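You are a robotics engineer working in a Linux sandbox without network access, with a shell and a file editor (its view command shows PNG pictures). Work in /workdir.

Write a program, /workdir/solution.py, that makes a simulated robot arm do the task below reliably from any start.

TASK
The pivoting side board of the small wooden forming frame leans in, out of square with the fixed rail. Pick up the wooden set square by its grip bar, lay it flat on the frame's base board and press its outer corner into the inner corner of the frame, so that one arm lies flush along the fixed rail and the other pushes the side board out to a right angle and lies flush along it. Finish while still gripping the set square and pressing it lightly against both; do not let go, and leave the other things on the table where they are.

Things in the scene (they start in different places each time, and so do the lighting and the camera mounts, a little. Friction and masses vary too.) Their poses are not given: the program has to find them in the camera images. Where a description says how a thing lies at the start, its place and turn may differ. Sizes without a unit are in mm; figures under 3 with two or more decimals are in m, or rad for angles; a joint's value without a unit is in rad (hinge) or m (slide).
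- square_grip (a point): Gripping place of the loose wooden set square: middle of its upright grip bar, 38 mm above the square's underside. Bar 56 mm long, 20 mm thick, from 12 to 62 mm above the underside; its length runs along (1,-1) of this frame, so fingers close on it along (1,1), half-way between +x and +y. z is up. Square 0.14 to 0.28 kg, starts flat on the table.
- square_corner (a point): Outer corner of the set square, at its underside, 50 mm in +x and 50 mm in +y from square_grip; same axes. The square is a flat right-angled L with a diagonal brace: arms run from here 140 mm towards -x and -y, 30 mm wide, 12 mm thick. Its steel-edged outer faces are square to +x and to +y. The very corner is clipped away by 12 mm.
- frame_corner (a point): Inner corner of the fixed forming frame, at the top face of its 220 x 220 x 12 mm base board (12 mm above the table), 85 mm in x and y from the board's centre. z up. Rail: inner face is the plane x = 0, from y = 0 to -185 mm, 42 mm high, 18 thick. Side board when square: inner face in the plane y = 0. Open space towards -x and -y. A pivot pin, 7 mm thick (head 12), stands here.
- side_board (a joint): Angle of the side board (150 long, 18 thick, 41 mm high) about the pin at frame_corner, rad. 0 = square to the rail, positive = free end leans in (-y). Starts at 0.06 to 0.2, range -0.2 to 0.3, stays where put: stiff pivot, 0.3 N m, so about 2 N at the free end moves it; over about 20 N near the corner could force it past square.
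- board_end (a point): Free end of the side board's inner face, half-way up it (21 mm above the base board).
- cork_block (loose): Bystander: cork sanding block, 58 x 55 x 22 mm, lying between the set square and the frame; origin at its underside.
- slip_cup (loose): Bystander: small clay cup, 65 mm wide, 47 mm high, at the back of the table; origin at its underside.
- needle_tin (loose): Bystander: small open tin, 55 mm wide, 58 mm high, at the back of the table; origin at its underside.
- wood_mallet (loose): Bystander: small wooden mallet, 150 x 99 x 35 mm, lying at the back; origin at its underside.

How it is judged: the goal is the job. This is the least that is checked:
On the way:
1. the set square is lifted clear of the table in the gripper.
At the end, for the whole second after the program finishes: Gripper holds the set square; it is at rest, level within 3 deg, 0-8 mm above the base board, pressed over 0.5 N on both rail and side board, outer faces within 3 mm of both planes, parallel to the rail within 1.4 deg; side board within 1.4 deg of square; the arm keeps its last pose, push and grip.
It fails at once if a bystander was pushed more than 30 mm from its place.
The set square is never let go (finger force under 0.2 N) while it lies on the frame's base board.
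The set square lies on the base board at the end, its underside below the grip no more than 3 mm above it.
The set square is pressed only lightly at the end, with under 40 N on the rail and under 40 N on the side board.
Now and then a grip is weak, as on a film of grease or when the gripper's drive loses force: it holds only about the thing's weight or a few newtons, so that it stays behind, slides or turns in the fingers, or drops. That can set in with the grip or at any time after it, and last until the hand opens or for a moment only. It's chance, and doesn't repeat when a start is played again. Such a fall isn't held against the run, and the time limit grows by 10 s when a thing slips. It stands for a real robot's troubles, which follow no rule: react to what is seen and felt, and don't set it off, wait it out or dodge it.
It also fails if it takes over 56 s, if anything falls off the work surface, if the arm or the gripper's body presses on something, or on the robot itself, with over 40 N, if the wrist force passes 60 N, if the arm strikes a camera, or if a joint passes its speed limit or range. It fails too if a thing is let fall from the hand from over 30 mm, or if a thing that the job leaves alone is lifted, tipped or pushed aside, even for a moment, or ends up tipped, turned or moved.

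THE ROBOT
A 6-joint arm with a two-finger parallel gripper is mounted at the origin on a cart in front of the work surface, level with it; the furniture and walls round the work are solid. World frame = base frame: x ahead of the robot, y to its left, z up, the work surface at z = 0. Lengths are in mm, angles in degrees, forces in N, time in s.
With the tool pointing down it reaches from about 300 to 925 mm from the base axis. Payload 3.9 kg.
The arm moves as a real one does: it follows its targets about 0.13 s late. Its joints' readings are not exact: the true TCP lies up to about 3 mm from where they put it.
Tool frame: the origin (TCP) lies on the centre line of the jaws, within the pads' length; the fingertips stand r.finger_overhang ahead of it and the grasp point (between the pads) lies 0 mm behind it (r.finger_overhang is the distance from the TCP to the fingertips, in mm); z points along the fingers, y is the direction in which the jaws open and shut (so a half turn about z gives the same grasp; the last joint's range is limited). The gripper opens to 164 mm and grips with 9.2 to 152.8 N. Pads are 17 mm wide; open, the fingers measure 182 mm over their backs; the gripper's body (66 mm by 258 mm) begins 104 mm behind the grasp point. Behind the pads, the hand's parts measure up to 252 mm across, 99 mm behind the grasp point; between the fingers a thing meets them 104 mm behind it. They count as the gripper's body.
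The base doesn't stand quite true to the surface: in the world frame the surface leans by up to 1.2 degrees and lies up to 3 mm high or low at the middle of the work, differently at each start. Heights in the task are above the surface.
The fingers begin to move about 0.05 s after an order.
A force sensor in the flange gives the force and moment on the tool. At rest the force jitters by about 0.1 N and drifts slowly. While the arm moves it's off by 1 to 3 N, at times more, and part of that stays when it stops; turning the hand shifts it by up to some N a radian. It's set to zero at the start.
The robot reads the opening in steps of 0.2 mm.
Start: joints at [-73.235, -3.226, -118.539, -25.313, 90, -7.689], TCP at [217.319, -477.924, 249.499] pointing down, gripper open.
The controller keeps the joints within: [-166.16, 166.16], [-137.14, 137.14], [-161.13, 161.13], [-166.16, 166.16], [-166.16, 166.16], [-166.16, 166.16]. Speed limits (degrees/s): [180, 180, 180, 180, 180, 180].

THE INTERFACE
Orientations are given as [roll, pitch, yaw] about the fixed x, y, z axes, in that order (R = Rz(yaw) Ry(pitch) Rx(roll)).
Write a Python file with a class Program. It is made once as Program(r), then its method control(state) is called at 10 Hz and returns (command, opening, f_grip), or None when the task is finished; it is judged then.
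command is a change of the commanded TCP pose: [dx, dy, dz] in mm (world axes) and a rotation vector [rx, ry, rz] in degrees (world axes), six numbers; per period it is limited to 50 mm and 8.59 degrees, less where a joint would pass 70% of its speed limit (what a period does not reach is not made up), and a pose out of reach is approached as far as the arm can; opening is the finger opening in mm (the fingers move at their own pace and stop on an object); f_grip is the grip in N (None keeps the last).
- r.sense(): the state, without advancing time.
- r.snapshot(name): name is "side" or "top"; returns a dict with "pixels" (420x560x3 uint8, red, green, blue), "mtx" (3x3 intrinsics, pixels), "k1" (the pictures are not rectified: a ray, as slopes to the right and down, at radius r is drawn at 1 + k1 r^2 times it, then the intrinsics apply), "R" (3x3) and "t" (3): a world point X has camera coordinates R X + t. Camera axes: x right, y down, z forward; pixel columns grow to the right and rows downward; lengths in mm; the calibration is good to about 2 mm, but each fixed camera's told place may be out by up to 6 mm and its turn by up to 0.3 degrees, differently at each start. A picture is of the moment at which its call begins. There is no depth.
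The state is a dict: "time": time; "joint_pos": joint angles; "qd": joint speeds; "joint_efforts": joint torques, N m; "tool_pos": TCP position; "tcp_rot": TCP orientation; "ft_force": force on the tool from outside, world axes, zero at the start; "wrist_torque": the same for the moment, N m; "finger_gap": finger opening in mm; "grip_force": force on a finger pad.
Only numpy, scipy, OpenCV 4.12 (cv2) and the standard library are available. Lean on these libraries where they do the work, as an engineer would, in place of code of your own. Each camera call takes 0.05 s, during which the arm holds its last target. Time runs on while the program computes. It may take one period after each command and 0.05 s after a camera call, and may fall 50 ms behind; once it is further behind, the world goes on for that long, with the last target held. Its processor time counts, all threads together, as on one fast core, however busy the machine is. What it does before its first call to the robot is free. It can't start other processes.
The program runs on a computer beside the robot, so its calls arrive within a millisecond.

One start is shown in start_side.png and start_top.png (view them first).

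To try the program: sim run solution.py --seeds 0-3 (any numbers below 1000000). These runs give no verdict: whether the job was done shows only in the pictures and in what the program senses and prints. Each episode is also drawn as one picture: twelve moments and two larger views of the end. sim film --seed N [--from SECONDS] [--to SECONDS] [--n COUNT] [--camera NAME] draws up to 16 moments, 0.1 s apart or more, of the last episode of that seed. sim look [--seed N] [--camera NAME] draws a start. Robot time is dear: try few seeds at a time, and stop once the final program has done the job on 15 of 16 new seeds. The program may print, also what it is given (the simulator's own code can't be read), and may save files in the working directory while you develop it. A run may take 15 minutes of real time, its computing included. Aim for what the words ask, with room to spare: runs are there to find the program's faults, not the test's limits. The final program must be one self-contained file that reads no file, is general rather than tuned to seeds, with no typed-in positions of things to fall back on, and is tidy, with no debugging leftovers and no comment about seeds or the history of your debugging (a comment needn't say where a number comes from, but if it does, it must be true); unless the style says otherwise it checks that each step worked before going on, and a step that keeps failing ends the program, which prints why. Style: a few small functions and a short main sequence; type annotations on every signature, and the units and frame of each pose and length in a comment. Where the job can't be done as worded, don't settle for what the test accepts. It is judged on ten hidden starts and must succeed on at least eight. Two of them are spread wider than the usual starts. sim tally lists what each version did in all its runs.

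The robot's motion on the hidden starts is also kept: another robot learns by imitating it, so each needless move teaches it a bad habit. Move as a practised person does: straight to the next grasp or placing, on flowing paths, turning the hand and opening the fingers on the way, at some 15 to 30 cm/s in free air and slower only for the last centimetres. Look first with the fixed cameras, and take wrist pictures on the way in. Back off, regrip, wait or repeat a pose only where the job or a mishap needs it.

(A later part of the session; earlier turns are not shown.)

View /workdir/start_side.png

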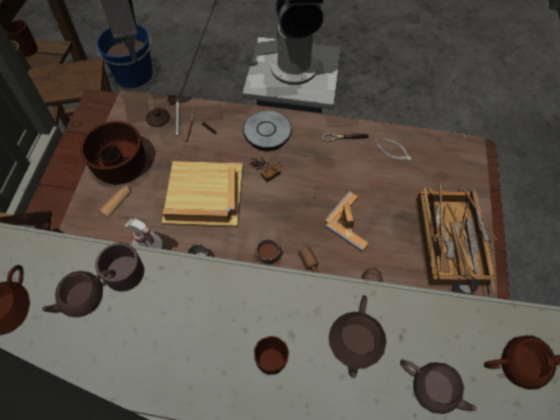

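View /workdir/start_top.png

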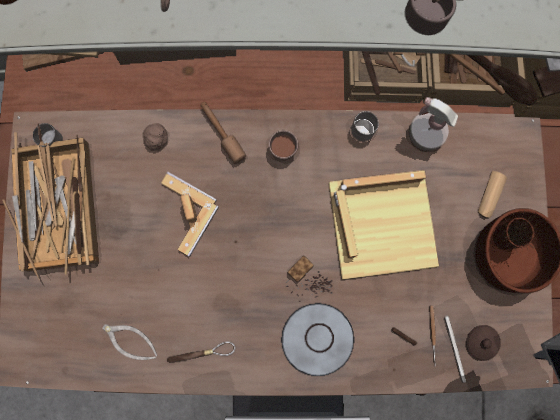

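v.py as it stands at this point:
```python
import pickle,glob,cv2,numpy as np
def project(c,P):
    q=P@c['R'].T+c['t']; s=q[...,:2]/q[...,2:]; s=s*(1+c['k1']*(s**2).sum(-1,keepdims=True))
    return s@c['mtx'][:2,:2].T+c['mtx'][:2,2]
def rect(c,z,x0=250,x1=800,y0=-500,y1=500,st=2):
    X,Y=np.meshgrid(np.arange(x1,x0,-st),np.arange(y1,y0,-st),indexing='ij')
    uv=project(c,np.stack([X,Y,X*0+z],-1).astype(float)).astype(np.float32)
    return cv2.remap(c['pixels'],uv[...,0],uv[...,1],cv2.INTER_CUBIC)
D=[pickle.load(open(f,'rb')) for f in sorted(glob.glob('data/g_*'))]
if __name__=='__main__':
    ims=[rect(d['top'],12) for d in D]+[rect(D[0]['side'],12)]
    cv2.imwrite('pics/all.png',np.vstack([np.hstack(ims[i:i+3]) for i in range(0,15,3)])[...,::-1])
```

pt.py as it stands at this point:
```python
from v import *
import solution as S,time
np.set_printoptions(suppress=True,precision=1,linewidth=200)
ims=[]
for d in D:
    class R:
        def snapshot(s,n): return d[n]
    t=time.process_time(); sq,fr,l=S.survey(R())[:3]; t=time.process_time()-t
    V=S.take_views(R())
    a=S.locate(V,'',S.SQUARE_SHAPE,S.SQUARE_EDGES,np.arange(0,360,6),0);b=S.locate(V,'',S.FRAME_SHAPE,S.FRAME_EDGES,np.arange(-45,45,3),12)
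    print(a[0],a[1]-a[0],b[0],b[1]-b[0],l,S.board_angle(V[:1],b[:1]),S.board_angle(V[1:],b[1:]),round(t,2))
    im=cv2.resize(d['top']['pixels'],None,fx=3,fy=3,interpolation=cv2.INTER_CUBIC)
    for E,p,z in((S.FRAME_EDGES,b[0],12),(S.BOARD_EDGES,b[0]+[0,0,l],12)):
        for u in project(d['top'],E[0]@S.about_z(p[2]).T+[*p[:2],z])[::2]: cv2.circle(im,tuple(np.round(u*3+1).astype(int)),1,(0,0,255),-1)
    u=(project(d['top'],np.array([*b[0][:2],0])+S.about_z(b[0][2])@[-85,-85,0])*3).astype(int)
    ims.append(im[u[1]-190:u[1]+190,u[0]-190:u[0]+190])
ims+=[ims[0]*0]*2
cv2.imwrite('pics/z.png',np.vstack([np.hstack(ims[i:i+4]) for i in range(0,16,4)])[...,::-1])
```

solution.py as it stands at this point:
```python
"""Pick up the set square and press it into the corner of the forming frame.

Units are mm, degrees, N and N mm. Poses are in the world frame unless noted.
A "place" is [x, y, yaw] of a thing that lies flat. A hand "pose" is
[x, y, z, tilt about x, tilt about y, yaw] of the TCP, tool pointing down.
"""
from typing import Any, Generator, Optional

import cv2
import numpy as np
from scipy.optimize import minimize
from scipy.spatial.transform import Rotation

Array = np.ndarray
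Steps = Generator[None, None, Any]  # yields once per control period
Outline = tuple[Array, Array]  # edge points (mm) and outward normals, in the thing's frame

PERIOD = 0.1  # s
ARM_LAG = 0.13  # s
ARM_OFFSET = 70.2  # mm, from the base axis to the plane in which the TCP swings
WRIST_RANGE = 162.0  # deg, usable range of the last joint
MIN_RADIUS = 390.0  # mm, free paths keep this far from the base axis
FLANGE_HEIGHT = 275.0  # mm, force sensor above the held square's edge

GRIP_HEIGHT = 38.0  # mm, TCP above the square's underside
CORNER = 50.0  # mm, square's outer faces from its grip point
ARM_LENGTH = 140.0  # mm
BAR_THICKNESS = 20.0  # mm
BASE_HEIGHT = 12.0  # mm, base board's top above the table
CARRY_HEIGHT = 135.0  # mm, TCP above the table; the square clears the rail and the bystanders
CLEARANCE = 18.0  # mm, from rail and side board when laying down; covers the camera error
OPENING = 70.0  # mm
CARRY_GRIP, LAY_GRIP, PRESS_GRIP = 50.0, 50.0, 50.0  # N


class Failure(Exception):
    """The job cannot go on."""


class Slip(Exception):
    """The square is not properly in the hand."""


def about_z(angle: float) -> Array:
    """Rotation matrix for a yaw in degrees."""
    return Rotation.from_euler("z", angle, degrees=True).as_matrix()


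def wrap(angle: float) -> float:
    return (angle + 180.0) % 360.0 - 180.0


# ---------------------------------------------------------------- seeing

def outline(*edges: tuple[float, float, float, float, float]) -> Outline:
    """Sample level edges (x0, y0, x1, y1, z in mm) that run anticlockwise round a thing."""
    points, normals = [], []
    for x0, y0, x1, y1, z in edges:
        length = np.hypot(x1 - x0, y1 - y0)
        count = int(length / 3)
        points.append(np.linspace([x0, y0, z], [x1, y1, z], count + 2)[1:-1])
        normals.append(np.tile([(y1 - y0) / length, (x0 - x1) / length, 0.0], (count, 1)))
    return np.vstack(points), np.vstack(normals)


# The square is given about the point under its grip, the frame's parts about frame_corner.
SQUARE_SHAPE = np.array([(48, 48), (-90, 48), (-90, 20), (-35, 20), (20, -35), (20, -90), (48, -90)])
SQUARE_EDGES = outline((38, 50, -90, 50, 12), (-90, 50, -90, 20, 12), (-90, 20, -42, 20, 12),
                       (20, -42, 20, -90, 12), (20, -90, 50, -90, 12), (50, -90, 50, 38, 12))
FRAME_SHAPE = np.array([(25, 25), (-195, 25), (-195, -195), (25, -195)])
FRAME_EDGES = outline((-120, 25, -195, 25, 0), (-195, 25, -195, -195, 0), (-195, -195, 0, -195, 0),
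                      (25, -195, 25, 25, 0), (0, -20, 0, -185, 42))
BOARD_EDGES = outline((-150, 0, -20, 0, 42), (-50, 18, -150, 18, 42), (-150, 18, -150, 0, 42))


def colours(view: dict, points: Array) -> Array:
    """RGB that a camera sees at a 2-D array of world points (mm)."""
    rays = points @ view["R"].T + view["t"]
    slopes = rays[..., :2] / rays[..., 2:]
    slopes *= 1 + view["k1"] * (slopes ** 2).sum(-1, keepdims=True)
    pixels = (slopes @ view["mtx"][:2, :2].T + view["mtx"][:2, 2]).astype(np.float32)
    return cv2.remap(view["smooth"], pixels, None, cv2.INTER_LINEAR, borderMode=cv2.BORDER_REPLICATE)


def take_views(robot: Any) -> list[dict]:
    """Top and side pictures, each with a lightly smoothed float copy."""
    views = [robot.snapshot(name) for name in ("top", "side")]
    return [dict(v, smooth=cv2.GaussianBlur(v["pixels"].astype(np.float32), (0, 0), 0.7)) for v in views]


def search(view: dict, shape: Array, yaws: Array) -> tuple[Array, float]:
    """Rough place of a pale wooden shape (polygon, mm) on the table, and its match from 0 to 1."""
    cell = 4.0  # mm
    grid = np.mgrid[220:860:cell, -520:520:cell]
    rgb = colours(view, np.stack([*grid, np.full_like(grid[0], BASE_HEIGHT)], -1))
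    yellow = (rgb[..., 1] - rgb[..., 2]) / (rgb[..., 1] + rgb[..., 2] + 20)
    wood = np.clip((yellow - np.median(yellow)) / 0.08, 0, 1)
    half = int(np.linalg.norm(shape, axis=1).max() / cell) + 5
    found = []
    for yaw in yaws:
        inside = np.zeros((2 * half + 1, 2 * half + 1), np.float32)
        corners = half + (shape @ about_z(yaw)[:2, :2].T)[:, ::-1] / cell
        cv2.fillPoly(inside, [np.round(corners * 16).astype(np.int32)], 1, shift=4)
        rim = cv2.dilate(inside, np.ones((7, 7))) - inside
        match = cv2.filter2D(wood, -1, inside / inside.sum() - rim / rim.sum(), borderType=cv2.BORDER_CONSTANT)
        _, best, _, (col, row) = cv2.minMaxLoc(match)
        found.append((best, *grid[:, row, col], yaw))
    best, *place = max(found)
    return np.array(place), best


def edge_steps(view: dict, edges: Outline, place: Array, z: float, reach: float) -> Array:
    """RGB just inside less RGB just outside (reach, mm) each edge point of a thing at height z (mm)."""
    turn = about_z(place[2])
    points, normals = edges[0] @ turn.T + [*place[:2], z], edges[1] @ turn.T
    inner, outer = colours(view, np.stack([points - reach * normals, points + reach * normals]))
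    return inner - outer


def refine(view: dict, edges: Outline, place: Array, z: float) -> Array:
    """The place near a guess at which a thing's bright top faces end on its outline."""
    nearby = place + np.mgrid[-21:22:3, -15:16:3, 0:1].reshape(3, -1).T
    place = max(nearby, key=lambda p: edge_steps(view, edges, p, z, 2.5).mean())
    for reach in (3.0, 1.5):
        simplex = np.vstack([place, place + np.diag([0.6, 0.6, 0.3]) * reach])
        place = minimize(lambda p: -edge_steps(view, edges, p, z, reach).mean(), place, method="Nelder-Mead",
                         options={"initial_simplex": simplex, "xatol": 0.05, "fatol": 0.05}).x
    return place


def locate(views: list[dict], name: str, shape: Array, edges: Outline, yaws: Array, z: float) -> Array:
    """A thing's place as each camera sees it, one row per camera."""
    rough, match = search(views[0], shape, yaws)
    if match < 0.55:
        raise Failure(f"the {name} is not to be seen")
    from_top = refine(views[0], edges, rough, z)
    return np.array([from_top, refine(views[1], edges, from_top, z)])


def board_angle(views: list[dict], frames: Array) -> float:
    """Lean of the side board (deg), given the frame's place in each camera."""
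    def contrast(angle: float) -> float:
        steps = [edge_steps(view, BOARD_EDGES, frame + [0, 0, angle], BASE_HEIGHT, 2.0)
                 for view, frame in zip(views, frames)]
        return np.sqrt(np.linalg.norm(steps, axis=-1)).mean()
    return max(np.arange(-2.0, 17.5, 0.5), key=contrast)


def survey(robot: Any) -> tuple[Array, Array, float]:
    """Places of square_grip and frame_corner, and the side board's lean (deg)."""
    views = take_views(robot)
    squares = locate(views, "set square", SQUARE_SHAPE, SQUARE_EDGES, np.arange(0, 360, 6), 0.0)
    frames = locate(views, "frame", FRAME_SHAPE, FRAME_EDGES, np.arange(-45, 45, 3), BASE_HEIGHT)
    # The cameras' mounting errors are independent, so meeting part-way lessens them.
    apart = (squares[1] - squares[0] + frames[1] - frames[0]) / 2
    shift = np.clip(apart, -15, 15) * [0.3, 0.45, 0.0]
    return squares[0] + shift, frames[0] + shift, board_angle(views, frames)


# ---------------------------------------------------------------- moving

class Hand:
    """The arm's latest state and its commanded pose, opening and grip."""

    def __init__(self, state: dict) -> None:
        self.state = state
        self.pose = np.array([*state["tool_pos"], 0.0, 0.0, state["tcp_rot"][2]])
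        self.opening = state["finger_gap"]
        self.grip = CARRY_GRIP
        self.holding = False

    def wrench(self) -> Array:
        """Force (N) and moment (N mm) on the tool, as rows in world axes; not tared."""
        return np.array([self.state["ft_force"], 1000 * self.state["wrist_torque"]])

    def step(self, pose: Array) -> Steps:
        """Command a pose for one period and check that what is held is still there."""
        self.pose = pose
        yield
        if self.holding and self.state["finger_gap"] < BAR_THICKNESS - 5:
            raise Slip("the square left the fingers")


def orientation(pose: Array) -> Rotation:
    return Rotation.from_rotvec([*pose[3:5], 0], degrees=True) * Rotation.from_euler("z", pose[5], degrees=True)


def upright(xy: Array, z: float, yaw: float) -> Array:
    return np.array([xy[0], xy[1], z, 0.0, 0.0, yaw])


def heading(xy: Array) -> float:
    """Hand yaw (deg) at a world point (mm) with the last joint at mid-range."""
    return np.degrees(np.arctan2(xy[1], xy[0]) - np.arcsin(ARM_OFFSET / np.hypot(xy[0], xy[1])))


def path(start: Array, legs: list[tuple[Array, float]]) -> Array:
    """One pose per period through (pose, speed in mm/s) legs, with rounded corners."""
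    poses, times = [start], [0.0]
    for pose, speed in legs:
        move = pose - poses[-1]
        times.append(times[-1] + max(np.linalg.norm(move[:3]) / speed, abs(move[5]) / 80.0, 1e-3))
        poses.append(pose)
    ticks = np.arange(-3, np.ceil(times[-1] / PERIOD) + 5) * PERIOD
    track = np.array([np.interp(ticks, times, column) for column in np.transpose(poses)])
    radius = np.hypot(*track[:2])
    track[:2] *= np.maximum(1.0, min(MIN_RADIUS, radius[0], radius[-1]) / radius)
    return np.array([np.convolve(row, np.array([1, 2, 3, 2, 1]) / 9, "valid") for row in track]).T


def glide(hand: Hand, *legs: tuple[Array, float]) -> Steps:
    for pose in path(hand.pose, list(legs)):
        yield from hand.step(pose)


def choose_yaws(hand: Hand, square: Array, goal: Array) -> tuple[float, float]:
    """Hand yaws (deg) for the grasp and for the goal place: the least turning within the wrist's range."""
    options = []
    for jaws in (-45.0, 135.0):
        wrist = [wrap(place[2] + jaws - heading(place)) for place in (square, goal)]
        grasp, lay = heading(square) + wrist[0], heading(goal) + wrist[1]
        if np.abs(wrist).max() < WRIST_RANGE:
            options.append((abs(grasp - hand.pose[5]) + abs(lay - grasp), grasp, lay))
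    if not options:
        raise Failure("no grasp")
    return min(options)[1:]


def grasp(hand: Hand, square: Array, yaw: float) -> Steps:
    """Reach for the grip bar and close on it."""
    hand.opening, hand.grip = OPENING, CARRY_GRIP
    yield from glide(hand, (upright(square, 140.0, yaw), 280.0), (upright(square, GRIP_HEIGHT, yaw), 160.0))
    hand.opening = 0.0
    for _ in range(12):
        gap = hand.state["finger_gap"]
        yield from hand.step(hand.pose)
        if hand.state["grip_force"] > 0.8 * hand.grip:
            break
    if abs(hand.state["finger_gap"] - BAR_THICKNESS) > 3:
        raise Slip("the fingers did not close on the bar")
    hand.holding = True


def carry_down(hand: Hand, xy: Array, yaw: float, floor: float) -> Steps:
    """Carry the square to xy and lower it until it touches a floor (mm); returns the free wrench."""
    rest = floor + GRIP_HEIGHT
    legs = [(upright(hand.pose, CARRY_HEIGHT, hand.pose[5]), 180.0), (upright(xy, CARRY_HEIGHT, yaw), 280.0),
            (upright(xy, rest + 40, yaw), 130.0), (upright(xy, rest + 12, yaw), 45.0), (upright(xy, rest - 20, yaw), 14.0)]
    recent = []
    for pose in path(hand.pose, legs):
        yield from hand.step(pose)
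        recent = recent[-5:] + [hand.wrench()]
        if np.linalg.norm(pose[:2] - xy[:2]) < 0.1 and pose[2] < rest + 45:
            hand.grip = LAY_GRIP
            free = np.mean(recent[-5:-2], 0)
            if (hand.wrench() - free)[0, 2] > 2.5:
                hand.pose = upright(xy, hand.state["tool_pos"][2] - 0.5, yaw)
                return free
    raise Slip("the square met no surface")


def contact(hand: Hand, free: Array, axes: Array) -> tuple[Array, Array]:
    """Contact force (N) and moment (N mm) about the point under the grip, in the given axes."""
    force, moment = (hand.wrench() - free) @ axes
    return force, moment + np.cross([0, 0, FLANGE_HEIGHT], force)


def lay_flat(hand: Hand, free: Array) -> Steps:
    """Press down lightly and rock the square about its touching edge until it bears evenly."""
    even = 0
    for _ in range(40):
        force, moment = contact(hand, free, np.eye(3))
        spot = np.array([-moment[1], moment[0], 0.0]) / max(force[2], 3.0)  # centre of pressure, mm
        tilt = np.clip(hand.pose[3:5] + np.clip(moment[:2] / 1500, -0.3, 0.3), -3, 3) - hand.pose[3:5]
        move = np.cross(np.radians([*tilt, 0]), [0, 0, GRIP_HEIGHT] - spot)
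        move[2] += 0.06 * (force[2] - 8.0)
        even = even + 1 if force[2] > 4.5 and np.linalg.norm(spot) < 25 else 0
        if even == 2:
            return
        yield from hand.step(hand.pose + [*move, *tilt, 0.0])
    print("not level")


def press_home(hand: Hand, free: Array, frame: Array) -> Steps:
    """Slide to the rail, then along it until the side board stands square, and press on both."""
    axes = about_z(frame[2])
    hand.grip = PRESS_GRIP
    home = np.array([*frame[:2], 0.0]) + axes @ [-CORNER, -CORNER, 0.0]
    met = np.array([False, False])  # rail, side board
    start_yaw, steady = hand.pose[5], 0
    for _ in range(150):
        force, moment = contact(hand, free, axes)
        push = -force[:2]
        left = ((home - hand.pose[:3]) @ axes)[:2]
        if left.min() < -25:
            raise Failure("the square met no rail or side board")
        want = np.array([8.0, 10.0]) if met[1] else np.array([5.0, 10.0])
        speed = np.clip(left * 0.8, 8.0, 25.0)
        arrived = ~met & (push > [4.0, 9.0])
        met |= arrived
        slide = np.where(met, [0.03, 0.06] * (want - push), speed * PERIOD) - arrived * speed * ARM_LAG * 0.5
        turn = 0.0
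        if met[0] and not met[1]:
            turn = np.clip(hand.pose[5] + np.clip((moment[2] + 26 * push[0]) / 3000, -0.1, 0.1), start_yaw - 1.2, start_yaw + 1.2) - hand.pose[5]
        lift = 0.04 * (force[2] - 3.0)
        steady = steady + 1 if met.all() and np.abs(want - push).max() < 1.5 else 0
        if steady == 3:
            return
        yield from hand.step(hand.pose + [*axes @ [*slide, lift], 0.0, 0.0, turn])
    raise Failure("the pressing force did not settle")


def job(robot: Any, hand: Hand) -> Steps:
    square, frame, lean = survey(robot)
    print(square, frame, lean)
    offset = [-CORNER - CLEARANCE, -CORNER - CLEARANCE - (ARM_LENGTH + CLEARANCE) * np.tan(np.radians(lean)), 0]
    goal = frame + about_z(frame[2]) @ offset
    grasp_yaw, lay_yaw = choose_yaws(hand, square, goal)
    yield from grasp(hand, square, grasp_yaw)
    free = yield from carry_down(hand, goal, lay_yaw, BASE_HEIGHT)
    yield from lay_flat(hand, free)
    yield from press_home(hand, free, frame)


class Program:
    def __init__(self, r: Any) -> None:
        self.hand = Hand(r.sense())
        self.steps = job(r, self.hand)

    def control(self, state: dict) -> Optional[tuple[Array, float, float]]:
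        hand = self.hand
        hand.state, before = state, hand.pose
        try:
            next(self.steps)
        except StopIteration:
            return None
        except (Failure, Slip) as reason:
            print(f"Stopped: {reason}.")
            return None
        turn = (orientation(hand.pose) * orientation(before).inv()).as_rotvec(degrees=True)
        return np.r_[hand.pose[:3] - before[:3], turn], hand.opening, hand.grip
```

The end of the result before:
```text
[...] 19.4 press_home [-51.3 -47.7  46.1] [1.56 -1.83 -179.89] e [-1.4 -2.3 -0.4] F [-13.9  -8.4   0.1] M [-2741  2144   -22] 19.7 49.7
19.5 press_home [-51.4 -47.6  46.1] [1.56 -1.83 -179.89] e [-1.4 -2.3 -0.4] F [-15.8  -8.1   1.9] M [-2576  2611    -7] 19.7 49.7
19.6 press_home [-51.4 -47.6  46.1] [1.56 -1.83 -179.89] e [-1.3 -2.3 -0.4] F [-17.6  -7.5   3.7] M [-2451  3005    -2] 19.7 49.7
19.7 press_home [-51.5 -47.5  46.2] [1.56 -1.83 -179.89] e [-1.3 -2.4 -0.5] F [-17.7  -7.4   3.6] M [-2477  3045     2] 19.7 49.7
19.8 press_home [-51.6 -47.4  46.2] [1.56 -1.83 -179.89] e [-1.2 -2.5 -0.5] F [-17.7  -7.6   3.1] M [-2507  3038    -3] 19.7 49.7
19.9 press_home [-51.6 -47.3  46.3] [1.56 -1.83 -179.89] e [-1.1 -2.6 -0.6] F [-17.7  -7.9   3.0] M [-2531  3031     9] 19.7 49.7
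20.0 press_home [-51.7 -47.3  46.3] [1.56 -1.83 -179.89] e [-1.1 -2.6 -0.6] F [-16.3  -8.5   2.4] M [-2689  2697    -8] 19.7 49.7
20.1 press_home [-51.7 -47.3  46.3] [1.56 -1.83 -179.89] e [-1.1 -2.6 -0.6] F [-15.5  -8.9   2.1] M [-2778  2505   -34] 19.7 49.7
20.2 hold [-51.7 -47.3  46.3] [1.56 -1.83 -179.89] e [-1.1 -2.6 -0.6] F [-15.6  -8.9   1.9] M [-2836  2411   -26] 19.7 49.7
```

```bash
cd /workdir; cp solution.py v1.py; cat > solution.py <<'E'
"""Pick up the set square and press it into the corner of the forming frame.

Units are mm, degrees, N and N mm. Everything is in the world frame unless noted.
A pose is [x, y, z, tilt about x, tilt about y, yaw]. The hand's pose is that of its TCP
(no tilt = pointing down), the square's that of its underside below the grip, and the
frame's that of frame_corner.
"""
from typing import Any, Generator, NamedTuple, Optional

import cv2
import numpy as np
from scipy.optimize import differential_evolution, minimize
from scipy.spatial.transform import Rotation

Array = np.ndarray
Steps = Generator[None, None, Any]  # yields once per control period
Outline = tuple[Array, Array]  # edge points (mm) and outward normals, in the thing's own frame

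PERIOD = 0.1  # s
ARM_OFFSET = 70.2  # mm, from the base axis to the plane in which the TCP swings
WRIST_RANGE = 163.5  # deg, usable range of the last joint
MIN_RADIUS = 390.0  # mm, free paths keep this far from the base axis
SENSOR_HEIGHT = 275.0  # mm, force sensor above the held square's edge

GRIP_HEIGHT = 38.0  # mm, TCP above the square's underside
CORNER = 50.0  # mm, square's outer faces from its grip point
ARM_LENGTH = 140.0  # mm, of the square
BAR_THICKNESS = 20.0  # mm
BASE_HEIGHT = 12.0  # mm, base board's top above the table
CARRY_HEIGHT = 135.0  # mm, TCP above the table: the square clears the frame and the bystanders
CLEARANCE = 18.0  # mm, from rail and side board when laying down; covers the cameras' error
OPENING = 70.0  # mm
GRIP = 50.0  # N
PRESS = np.array([6.5, 10.0])  # N, on the rail and on the side board
ATTEMPTS = 5


class Failure(Exception):
    """The job cannot go on."""


class Mishap(Exception):
    """A step went wrong; a fresh grasp may put it right."""


def rotation(pose: Array) -> Rotation:
    """Orientation of a pose, or of each row of poses."""
    tilt, yaw = pose[..., 3:] * [1, 1, 0], pose[..., 3:] * [0, 0, 1]
    return Rotation.from_rotvec(tilt, degrees=True) * Rotation.from_rotvec(yaw, degrees=True)


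def level(xy: Array, z: float, yaw: float) -> Array:
    """A pose without tilt, from world x, y and z (mm) and yaw (deg)."""
    return np.array([xy[0], xy[1], z, 0.0, 0.0, yaw])


def shifted(pose: Array, offset: tuple[float, float, float]) -> Array:
    """A pose moved by an offset (mm) along its own axes."""
    return np.r_[pose[:3] + rotation(pose).apply(offset), pose[3:]]


def wrap(angle: float) -> float:
    """The same angle (deg) within half a turn of zero."""
    return (angle + 180.0) % 360.0 - 180.0


# ---------------------------------------------------------------- seeing

def outline(*edges: tuple[float, float, float, float, float]) -> Outline:
    """Sample level edges (x0, y0, x1, y1, z in mm) that run anticlockwise round a face."""
    points, normals = [], []
    for x0, y0, x1, y1, z in edges:
        length = np.hypot(x1 - x0, y1 - y0)
        count = int(length / 4)
        points.append(np.linspace([x0, y0, z], [x1, y1, z], count + 2)[1:-1])
        normals.append(np.tile([(y1 - y0) / length, (x0 - x1) / length, 0.0], (count, 1)))
    return np.vstack(points), np.vstack(normals)


# Shapes in mm, each in its thing's own frame; the side board's turns about frame_corner.
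SQUARE_SHAPE = np.array([(48, 48), (-90, 48), (-90, 20), (-35, 20), (20, -35), (20, -90), (48, -90)])
SQUARE_EDGES = outline((38, 50, -90, 50, 12), (-90, 50, -90, 20, 12), (-90, 20, -42, 20, 12),
                       (20, -42, 20, -90, 12), (20, -90, 50, -90, 12), (50, -90, 50, 38, 12))
FRAME_SHAPE = np.array([(25, 25), (-195, 25), (-195, -195), (25, -195)])
FRAME_EDGES = outline((-120, 25, -195, 25, 0), (-195, 25, -195, -195, 0), (-195, -195, 0, -195, 0),
                      (25, -195, 25, 25, 0), (0, -20, 0, -185, 42))
BOARD_EDGES = outline((-150, 0, -20, 0, 42), (-50, 18, -150, 18, 42), (-150, 18, -150, 0, 42))


class Scene(NamedTuple):
    """What the first pictures show."""
    square: Array  # pose
    frame: Array  # pose
    lean: float  # deg, of the side board
    views: list[dict]  # top and side picture
    biases: Array  # per camera, the pose it sees less the pose believed


def take_views(robot: Any) -> list[dict]:
    """Top and side pictures, each with a lightly smoothed float copy."""
    views = [robot.snapshot(name) for name in ("top", "side")]
    return [dict(v, smooth=cv2.GaussianBlur(v["pixels"].astype(np.float32), (0, 0), 0.7)) for v in views]


def project(view: dict, points: Array) -> Array:
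    """Pixel coordinates of world points (mm)."""
    rays = points @ view["R"].T + view["t"]
    slopes = rays[..., :2] / rays[..., 2:]
    slopes *= 1 + view["k1"] * (slopes ** 2).sum(-1, keepdims=True)
    return (slopes @ view["mtx"][:2, :2].T + view["mtx"][:2, 2]).astype(np.float32)


def colours(view: dict, points: Array) -> Array:
    """Colours that a camera sees at a 2-D array of world points (mm)."""
    return cv2.remap(view["smooth"], project(view, points), None, cv2.INTER_LINEAR,
                     borderMode=cv2.BORDER_REPLICATE)


def edge_steps(view: dict, edges: Outline, poses: Array, reach: float) -> Array:
    """Colour just inside less colour just outside (by reach, mm), per pose and edge point."""
    poses = np.atleast_2d(poses)
    turns = rotation(poses).as_matrix().transpose(0, 2, 1)
    inner, outer = (colours(view, (edges[0] + side * edges[1]) @ turns + poses[:, None, :3])
                    for side in (-reach, reach))
    return inner - outer


def search(view: dict, shape: Array, z: float, yaws: Array) -> tuple[Array, float]:
    """Rough pose of a pale wooden shape lying at height z (mm), and its match from 0 to 1."""
    cell = 4.0  # mm
    grid = np.mgrid[220:860:cell, -520:520:cell]
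    rgb = colours(view, np.stack([*grid, np.full_like(grid[0], BASE_HEIGHT)], -1))
    yellow = (rgb[..., 1] - rgb[..., 2]) / (rgb[..., 1] + rgb[..., 2] + 20)
    wood = np.clip((yellow - np.median(yellow)) / 0.08, 0, 1)
    half = int(np.linalg.norm(shape, axis=1).max() / cell) + 5
    found = []
    for yaw in yaws:
        turn = Rotation.from_euler("z", yaw, degrees=True).as_matrix()[:2, :2]
        corners = half + (shape @ turn.T)[:, ::-1] / cell
        inside = np.zeros((2 * half + 1, 2 * half + 1), np.float32)
        cv2.fillPoly(inside, [np.round(corners * 16).astype(np.int32)], 1, shift=4)
        rim = cv2.dilate(inside, np.ones((7, 7))) - inside
        match = cv2.filter2D(wood, -1, inside / inside.sum() - rim / rim.sum(), borderType=cv2.BORDER_CONSTANT)
        _, best, _, (col, row) = cv2.minMaxLoc(match)
        found.append((best, *grid[:, row, col], yaw))
    best, x, y, yaw = max(found)
    return level(np.array([x, y]), z, yaw), best


def refine(view: dict, edges: Outline, guess: Array) -> Array:
    """The level pose near a guess at which a thing's bright top faces end on its outline."""
    planar = np.eye(6)[[0, 1, 5]]

    def contrast(moves: Array, reach: float) -> Array:
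        return edge_steps(view, edges, guess + moves @ planar, reach).mean((1, 2))

    moves = np.mgrid[-21:22:3, -15:16:3, -2:3:2].reshape(3, -1).T
    move = moves[contrast(moves, 2.5).argmax()]
    simplex = np.vstack([move, move + np.diag([1.5, 1.5, 1.0])])
    fit = minimize(lambda m: -contrast(m, 1.5)[0], move, method="Nelder-Mead",
                   options={"initial_simplex": simplex, "xatol": 0.05, "fatol": 0.05})
    return guess + fit.x @ planar


def locate(views: list[dict], name: str, shape: Array, edges: Outline, z: float, yaws: Array) -> Array:
    """The pose of a thing lying at height z (mm), one row as each camera sees it."""
    rough, match = search(views[0], shape, z, yaws)
    if match < 0.5:
        raise Failure(f"the {name} is not to be seen")
    from_top = refine(views[0], edges, rough)
    return np.array([from_top, refine(views[1], edges, from_top)])


def board_lean(views: list[dict], frames: Array) -> float:
    """Lean of the side board (deg), given the frame's pose as each camera sees it."""
    leans = np.arange(-11.5, 17.5, 0.5)
    steps = [edge_steps(view, BOARD_EDGES, frame + np.outer(leans, np.eye(6)[5]), 2.0)
             for view, frame in zip(views, frames)]
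    return leans[np.sqrt(np.linalg.norm(steps, axis=-1)).mean((0, 2)).argmax()]


def survey(robot: Any) -> Scene:
    """Find the square, the frame and the side board's lean."""
    views = take_views(robot)
    squares = locate(views, "set square", SQUARE_SHAPE, SQUARE_EDGES, 0.0, np.arange(0, 360, 6))
    frames = locate(views, "frame", FRAME_SHAPE, FRAME_EDGES, BASE_HEIGHT, np.arange(-45, 45, 3))
    # The cameras' mounting errors are independent, so meeting part-way lessens them.
    apart = (squares[1] - squares[0] + frames[1] - frames[0]) / 2
    shift = apart * [0.3, 0.45, 0, 0, 0, 0]
    return Scene(squares[0] + shift, frames[0] + shift, board_lean(views, frames), views,
                 np.array([-shift, apart - shift]))


def find_again(robot: Any, scene: Scene, near: Array) -> Array:
    views = take_views(robot)
    raise Failure("todo")


# ---------------------------------------------------------------- moving

class Hand:
    """The arm's latest state, and the pose and opening (mm) ordered."""

    def __init__(self, state: dict) -> None:
        self.state = state
        self.pose = level(state["tool_pos"], state["tool_pos"][2], state["tcp_rot"][2])
        self.opening = state["finger_gap"]
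        self.holding = False
        self.weak_periods = 0

    def wrench(self) -> Array:
        """Force (N) and moment (N mm) on the tool, as rows in world axes; not tared."""
        return np.array([self.state["ft_force"], 1000 * self.state["wrist_torque"]])

    def step(self, pose: Array) -> Steps:
        """Order a pose for one period, then check the hold on the square."""
        self.pose = pose
        yield
        if not self.holding:
            return
        gap = self.state["finger_gap"]
        if gap < BAR_THICKNESS - 5:
            self.holding = False
            raise Mishap("the square slipped out of the fingers")
        weak = self.state["grip_force"] < GRIP / 5 or gap > BAR_THICKNESS + 3
        self.weak_periods = self.weak_periods + 1 if weak else 0
        if self.weak_periods == 4:
            raise Mishap("the grip has lost its force")


def heading(xy: Array) -> Array:
    """Hand yaw (deg) over world x, y (mm) with the last joint at mid-range."""
    return np.degrees(np.arctan2(xy[1], xy[0]) - np.arcsin(ARM_OFFSET / np.hypot(xy[0], xy[1])))


def path(start: Array, legs: list[tuple[Array, float]]) -> Array:
    """One hand pose per period along (pose, speed in mm/s) legs, with rounded corners."""
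    poses, times = [start], [0.0]
    for pose, speed in legs:
        move = pose - poses[-1]
        times.append(times[-1] + max(np.linalg.norm(move[:3]) / speed, np.linalg.norm(move[3:]) / 80.0, 1e-3))
        poses.append(pose)
    ticks = np.arange(-3, np.ceil(times[-1] / PERIOD) + 5) * PERIOD
    track = np.array([np.interp(ticks, times, column) for column in np.transpose(poses)])
    radius = np.hypot(*track[:2])
    track[:2] *= np.maximum(1.0, min(MIN_RADIUS, radius[0], radius[-1]) / radius)
    track[5] = np.clip(track[5], heading(track) - WRIST_RANGE, heading(track) + WRIST_RANGE)
    return np.array([np.convolve(row, np.array([1, 2, 3, 2, 1]) / 9, "valid") for row in track]).T


def glide(hand: Hand, *legs: tuple[Array, float]) -> Steps:
    """Move along (pose, speed in mm/s) legs without stopping between them."""
    for pose in path(hand.pose, list(legs)):
        yield from hand.step(pose)


def plan_yaws(hand: Hand, square: Array, goal: Array) -> tuple[float, Optional[float]]:
    """Hand yaws (deg) at the square and at its goal pose, for the least turning in the wrist's range.

    The second is None if neither way round serves both; the first then only serves the grasp.
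    """
    options = []
    for jaws in (-45.0, 135.0):
        wrist = [wrap(pose[5] + jaws - heading(pose)) for pose in (square, goal)]
        take, lay = heading(square) + wrist[0], heading(goal) + wrist[1]
        out_of_range = tuple(np.abs(wrist) > WRIST_RANGE)
        options.append((out_of_range, abs(take - hand.pose[5]) + abs(lay - take), take, lay))
    out_of_range, _, take, lay = min(options)
    return take, None if any(out_of_range) else lay


def grasp(hand: Hand, square: Array, yaw: float) -> Steps:
    """Reach for the grip bar with the hand at a yaw (deg), and close on it."""
    grip = np.r_[shifted(square, (0, 0, GRIP_HEIGHT))[:5], yaw]
    above = shifted(grip, (0, 0, 100))
    hand.opening = OPENING
    yield from glide(hand, (above, 280.0), (grip, 160.0))
    hand.opening = 0.0
    for _ in range(10):
        yield from hand.step(grip)
        if hand.state["grip_force"] > 0.8 * GRIP:
            break
    else:
        raise Mishap("the grip did not take")
    if abs(hand.state["finger_gap"] - BAR_THICKNESS) > 3:
        raise Mishap("the fingers missed the bar")
    hand.holding, hand.weak_periods = True, 0


def carry(hand: Hand, rest: Array) -> Steps:
    """Lift the square and lower it towards a hand pose until it touches; returns the wrench in free air."""
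    lifted = np.r_[hand.pose[:2], CARRY_HEIGHT, hand.pose[3:]]
    legs = [(lifted, 180.0), (level(rest, CARRY_HEIGHT, rest[5]), 280.0)]
    legs += [(shifted(rest, (0, 0, z)), speed) for z, speed in ((40, 130.0), (12, 45.0), (-25, 14.0))]
    poses = path(hand.pose, legs)
    wrenches = []
    for count, pose in enumerate(poses):
        yield from hand.step(pose)
        wrenches.append(hand.wrench())
        height = pose[2] - rest[2]
        if count > poses[:, 2].argmax() and height < 55 and len(wrenches) > 5:
            free = np.mean(wrenches[-5:-2], 0)
            if (wrenches[-1] - free)[0, 2] > (2.5 if height < 12 else 5.0):
                hand.pose = level(rest, hand.state["tool_pos"][2] - 0.5, rest[5])
                return free
    raise Failure("the square met no surface")


def contact(hand: Hand, free: Array, axes: Array) -> tuple[Array, Array]:
    """Contact force (N) and moment (N mm) about the square's origin, along the columns of axes."""
    force, moment = (hand.wrench() - free) @ axes
    return force, moment + np.cross([0, 0, SENSOR_HEIGHT], force)


def lay_flat(hand: Hand, free: Array) -> Steps:
    """Press down and rock the square about its touching edge until it bears on its whole underside.

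    If it has turned in the fingers, the growing pressure turns it back.
    """
    for count in range(80):
        force, moment = contact(hand, free, np.eye(3))
        spot = np.array([-moment[1], moment[0], 0.0]) / max(force[2], 2.0)  # centre of pressure, mm
        if np.linalg.norm(spot) < 32 and force[2] > (6.0 if count < 10 else 2.0):
            return
        tilt = moment[:2] * 0.2 / max(np.linalg.norm(moment[:2]), 300.0)
        tilt = np.clip(hand.pose[3:5] + tilt, -2.5, 2.5) - hand.pose[3:5]
        move = np.cross(np.radians([*tilt, 0]), [0, 0, GRIP_HEIGHT] - np.clip(spot, -80, 80))
        move[2] += 0.04 * (force[2] - np.clip(count, 10, 25))
        yield from hand.step(hand.pose + [*move, *tilt, 0.0])
    raise Mishap("the square will not lie flat")


def slide_home(hand: Hand, free: Array, frame: Array) -> Steps:
    """Slide to the rail, then along it, pushing the side board out until it lies flush.

    The square skims the base board meanwhile, so that its friction cannot pass for a contact.
    """
    axes = rotation(frame).as_matrix()
    home = shifted(frame, (-CORNER, -CORNER, 0))
    skim = hand.state["tool_pos"][2] + contact(hand, free, axes)[0][2] / 13 + 1.0  # mm, TCP height
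    yield from hand.step(np.r_[hand.pose[:2], skim, hand.pose[3:]])
    start_yaw, on_rail = hand.pose[5], False
    for _ in range(120):
        force, moment = contact(hand, free, axes)
        rail, board = -force[:2]
        drag = 0.4 * max(force[2], 0.0)
        left = (home - hand.pose)[:3] @ axes  # mm still to go by the pictures, in the frame's axes
        if left[:2].min() < -25:
            raise Mishap("the square does not meet the frame")
        if on_rail and board - 0.4 * rail - drag > 5.5:
            hand.pose = hand.pose - np.r_[0.6 * axes[:, 1], 0, 0, 0]  # the order runs ahead of the arm
            return
        turn = 0.0
        if on_rail:
            move = [0.04 * (4.0 - rail), np.clip(1.2 * left[1], 9, 30) * PERIOD]
            # Turn until the rail bears on the middle of the square's arm, 26 mm from the grip.
            turn = np.clip(hand.pose[5] + (moment[2] + 26 * rail) / 3000, start_yaw - 1, start_yaw + 1) - hand.pose[5]
        else:
            on_rail = rail - drag > 3.0
            move = [-0.9 if on_rail else np.clip(1.2 * left[0], 12, 25) * PERIOD,
                    np.clip(1.5 * (left[1] - 13), 0, 30) * PERIOD]
        lift = 0.05 * max(force[2] - 2.0, 0.0)
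        yield from hand.step(hand.pose + [*axes @ [*move, lift], 0.0, 0.0, turn])
    raise Mishap("the square is held up on its way into the corner")


def press(hand: Hand, free: Array, frame: Array) -> Steps:
    """Build up a light push on rail and side board, and settle the square on the base board."""
    axes = rotation(frame).as_matrix()
    lowest = hand.pose[2] - 4.0  # mm, TCP height; any more would be the bar sliding in the fingers
    settled, steady = False, 0
    for _ in range(80):
        force, _ = contact(hand, free, axes)
        short = PRESS + force[:2]
        settled = settled or force[2] > 0.4 * PRESS.sum() or hand.pose[2] < lowest
        steady = steady + 1 if settled and np.abs(short).max() < 2.0 else 0
        if steady == 3:
            return
        sink = 0.03 * min(9.0 - force[2], 0.0) if settled else 0.3 * (short.max() < 3.0)
        gain = [0.02, 0.04] if settled else [0.05, 0.07]
        yield from hand.step(hand.pose + [*axes @ [*gain * short, -sink], 0.0, 0.0, 0.0])
    raise Mishap("the push on rail and side board will not settle")


def put_down(hand: Hand, rest: Array) -> Steps:
    """Set the square on the table at a hand pose, and open the fingers."""
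    free = yield from carry(hand, rest)
    yield from lay_flat(hand, free)
    hand.holding, hand.opening = False, OPENING
    for _ in range(3):
        yield from hand.step(hand.pose)


def stand_clear(hand: Hand) -> Steps:
    """Open the hand and swing it up and aside, out of the cameras' way."""
    hand.holding, hand.opening = False, OPENING
    bearing = np.arctan2(hand.pose[1], hand.pose[0])
    bearing -= np.copysign(np.radians(45), bearing)
    xy = MIN_RADIUS * np.array([np.cos(bearing), np.sin(bearing)])
    risen = np.r_[hand.pose[:2], max(hand.pose[2], 150.0), hand.pose[3:]]
    yaw = hand.pose[5] + heading(xy) - heading(hand.pose)
    yield from glide(hand, (risen, 180.0), (level(xy, 230.0, yaw), 280.0))


# ---------------------------------------------------------------- the job

def landing(frame: Array, lean: float) -> Array:
    """Pose of the square on the base board, clear of the rail and of the side board's lean (deg)."""
    overhang = (ARM_LENGTH + CLEARANCE) * np.tan(np.radians(max(lean, 0.0)))
    return shifted(frame, (-CORNER - CLEARANCE, -CORNER - CLEARANCE - overhang, 0))


def job(robot: Any, hand: Hand) -> Steps:
    scene = survey(robot)
    square = scene.square
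    for _ in range(ATTEMPTS):
        goal = landing(scene.frame, scene.lean)
        take_yaw, lay_yaw = plan_yaws(hand, square, goal)
        try:
            yield from grasp(hand, square, take_yaw)
            free = yield from carry(hand, level(goal, BASE_HEIGHT + GRIP_HEIGHT, lay_yaw))
            yield from lay_flat(hand, free)
            yield from slide_home(hand, free, scene.frame)
            yield from press(hand, free, scene.frame)
            return
        except Mishap as mishap:
            print(f"Trying again: {mishap}.")
            near = hand.pose.copy()
            print("near", list(near), take_yaw - square[5])
            yield from stand_clear(hand)
            square = find_again(robot, scene, near)
    raise Failure("too many mishaps")


class Program:
    def __init__(self, r: Any) -> None:
        self.hand = Hand(r.sense())
        self.steps = job(r, self.hand)

    def control(self, state: dict) -> Optional[tuple[Array, float, float]]:
        hand = self.hand
        hand.state, before = state, hand.pose
        try:
            next(self.steps)
        except StopIteration:
            return None
        except Failure as failure:
            print(f"Stopped: {failure}.")
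            return None
        turn = (rotation(hand.pose) * rotation(before).inv()).as_rotvec(degrees=True)
        return np.r_[hand.pose[:3] - before[:3], turn], hand.opening, GRIP
E
sed -i 's/h\.grip/50/g' wrap.txt
sed -i 's/^import solution as S/import v1 as S/' an.py
cat > pt.py <<'E'
from v import *
import solution as S,time
np.set_printoptions(suppress=True,precision=1,linewidth=200)
for d in D:
    class R:
        def snapshot(s,n): return d[n]
    t=time.process_time(); sc=S.survey(R()); t=time.process_time()-t
    V=sc.views
    a=S.locate(V,'',S.SQUARE_SHAPE,S.SQUARE_EDGES,0,np.arange(0,360,6));b=S.locate(V,'',S.FRAME_SHAPE,S.FRAME_EDGES,12,np.arange(-45,45,3))
    k=[0,1,5];print(a[0][k],(a[1]-a[0])[k],b[0][k],(b[1]-b[0])[k],sc.lean,round(t,2))
E
OMP_NUM_THREADS=1 python3 pt.py; cat solution.py wrap.txt > dev.py; sim run dev.py --seeds 26-29 | grep -v drawn; python3 an.py 4
```

```text
[ 537.4 -136.   178. ] [-6.   3.9  0.8] [636.3 293.1 -14.1] [-10.1   4.2   0.6] 10.5 0.27
[420.2 264.3 101.3] [ 3.8 -8.1 -0.1] [632.6 -12.   13.1] [ 4.9 -9.1 -0.2] 4.5 0.25
[628.8 140.5  18.2] [ 2.5  3.9 -0.1] [660.1 -61.    2.4] [ 3.6  4.9 -0.2] -5.5 0.25
[ 597.2 -127.4   35.1] [7.7 5.5 0.8] [626.7 285.9 -11.8] [4.4 4.9 0.9] 9.0 0.26
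[ 553.8 -180.4  336.2] [ 3.3 -5.7  0.7] [606.6 334.4 -12.1] [ 1.2 -5.6  0.2] 7.5 0.26
[453.8 228.3 316. ] [-4.1 -1.8  0.7] [612.2 -73.8  -6.1] [ 4.  -0.4  0.9] 12.5 0.27
[ 500.6 -257.1  126.5] [ 0.5 10.2 -0.4] [637.2 303.4  -3.4] [3.4 7.9 0.1] 4.0 0.25
[492.6  88.4 258. ] [-4.6  0.3  0.2] [676.7 -92.3  -7.7] [-2.1  1.2  0.5] 8.5 0.23
[ 522.3 -191.9  129.1] [-4.3 -4.9  0.1] [606.3 276.    8.2] [-1.2 -4.5  0. ] 7.0 0.25
[632.8 126.7 217.9] [-7.   0.2  0.3] [668.6 -86.9   7.9] [-4.3  2.5  0.4] 7.0 0.25
[ 474.2 -244.7  352.4] [-1.5  3.   0.7] [585.1 218.8 -10.1] [-4.5  3.9  0.3] 10.5 0.25
[ 445.7 -188.7  232.3] [15.2 -2.2  0.2] [621.3 327.9 -13.4] [15.2 -2.   0.1] 9.0 0.24
[584.2 282.2 234.6] [-5. -5.  0.] [712.8 -54.9  -9.3] [-3.3 -5.1  0.2] 10.5 0.25
[475.7 284.4 276.7] [-14.7  -1.9   0.4] [622.1 -74.4  -6.7] [-11.4  -2.9   0.3] 12.0 0.25
seed 26: ran (17.82 s, 0.27 s of it while the program computed)
  peaks (forces smoothed over 0.04 s; joint_speed as a share of its limit): {'wrist_N': 19.96, 'joint_speed': 0.41}
  printed:
    done at 13.7 4289_17518
seed 27: ran (20.32 s, 0.28 s of it while the program computed)
  peaks (forces smoothed over 0.04 s; joint_speed as a share of its limit): {'wrist_N': 19.39, 'joint_speed': 0.6}
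  printed:
    done at 16.2 0595_17518
seed 28: ran (16.52 s, 0.28 s of it while the program computed)
  peaks (forces smoothed over 0.04 s; joint_speed as a share of its limit): {'wrist_N': 24.26, 'joint_speed': 0.44}
  printed:
    done at 12.4 2022_17518
seed 29: ran (18.92 s, 0.27 s of it while the program computed)
  peaks (forces smoothed over 0.04 s; joint_speed as a share of its limit): {'wrist_N': 18.35, 'joint_speed': 0.35}
  printed:
    done at 14.8 4238_17518
4 run
2022_17518 grasp@0.1 carry@3.7 lay_flat@7.5 lide_home@8.0 press@11.0 hold@12.4
    F end [-4.8 -8.6  2.2] [-4.3 -8.7  2.5] peak [14.0 16.4 13.3] pos [-47.3 -55.7  52.2] tilt [ 0.7 -0.3] dyaw -0.46 gap 19.7 grip 50
    board angle 0.3 (free fit 0.3)  square off [-4.2  3.8 -0.1]
4289_17518 grasp@0.1 carry@3.8 lide_home@8.1 press@12.2 hold@13.7
    board angle 0.7 (free fit 0.2)  square off [-1.1  0.1 -0.3]
0595_17518 grasp@0.1 carry@4.9 lay_flat@10.0 lide_home@11.1 press@14.2 hold@16.2
    F end [-8.4 -9.5  3.5] [-8.2 -9.9  3.2] peak [16.1 10.0 15.8] pos [-52.7 -49.9  45.9] tilt [ 1.3 -1.7] dyaw 0.03 gap 19.7 grip 50
    board angle 1.0 (free fit -1.0)  square off [ 0.9  1.4 -0.0]
4238_17518 grasp@0.1 carry@3.5 lay_flat@8.6 lide_home@9.4 press@13.0 hold@14.8
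    F end [-6.5 -9.2  5.1] [-6.5 -9.2  5.0] peak [11.7 12.5 20.4] pos [-43.4 -51.3  42.8] tilt [-1.6 -0.2] dyaw -0.32 gap 19.7 grip 50
    board angle 0.1 (free fit 0.1)  square off [-1.2  2.9 -0.5]
```

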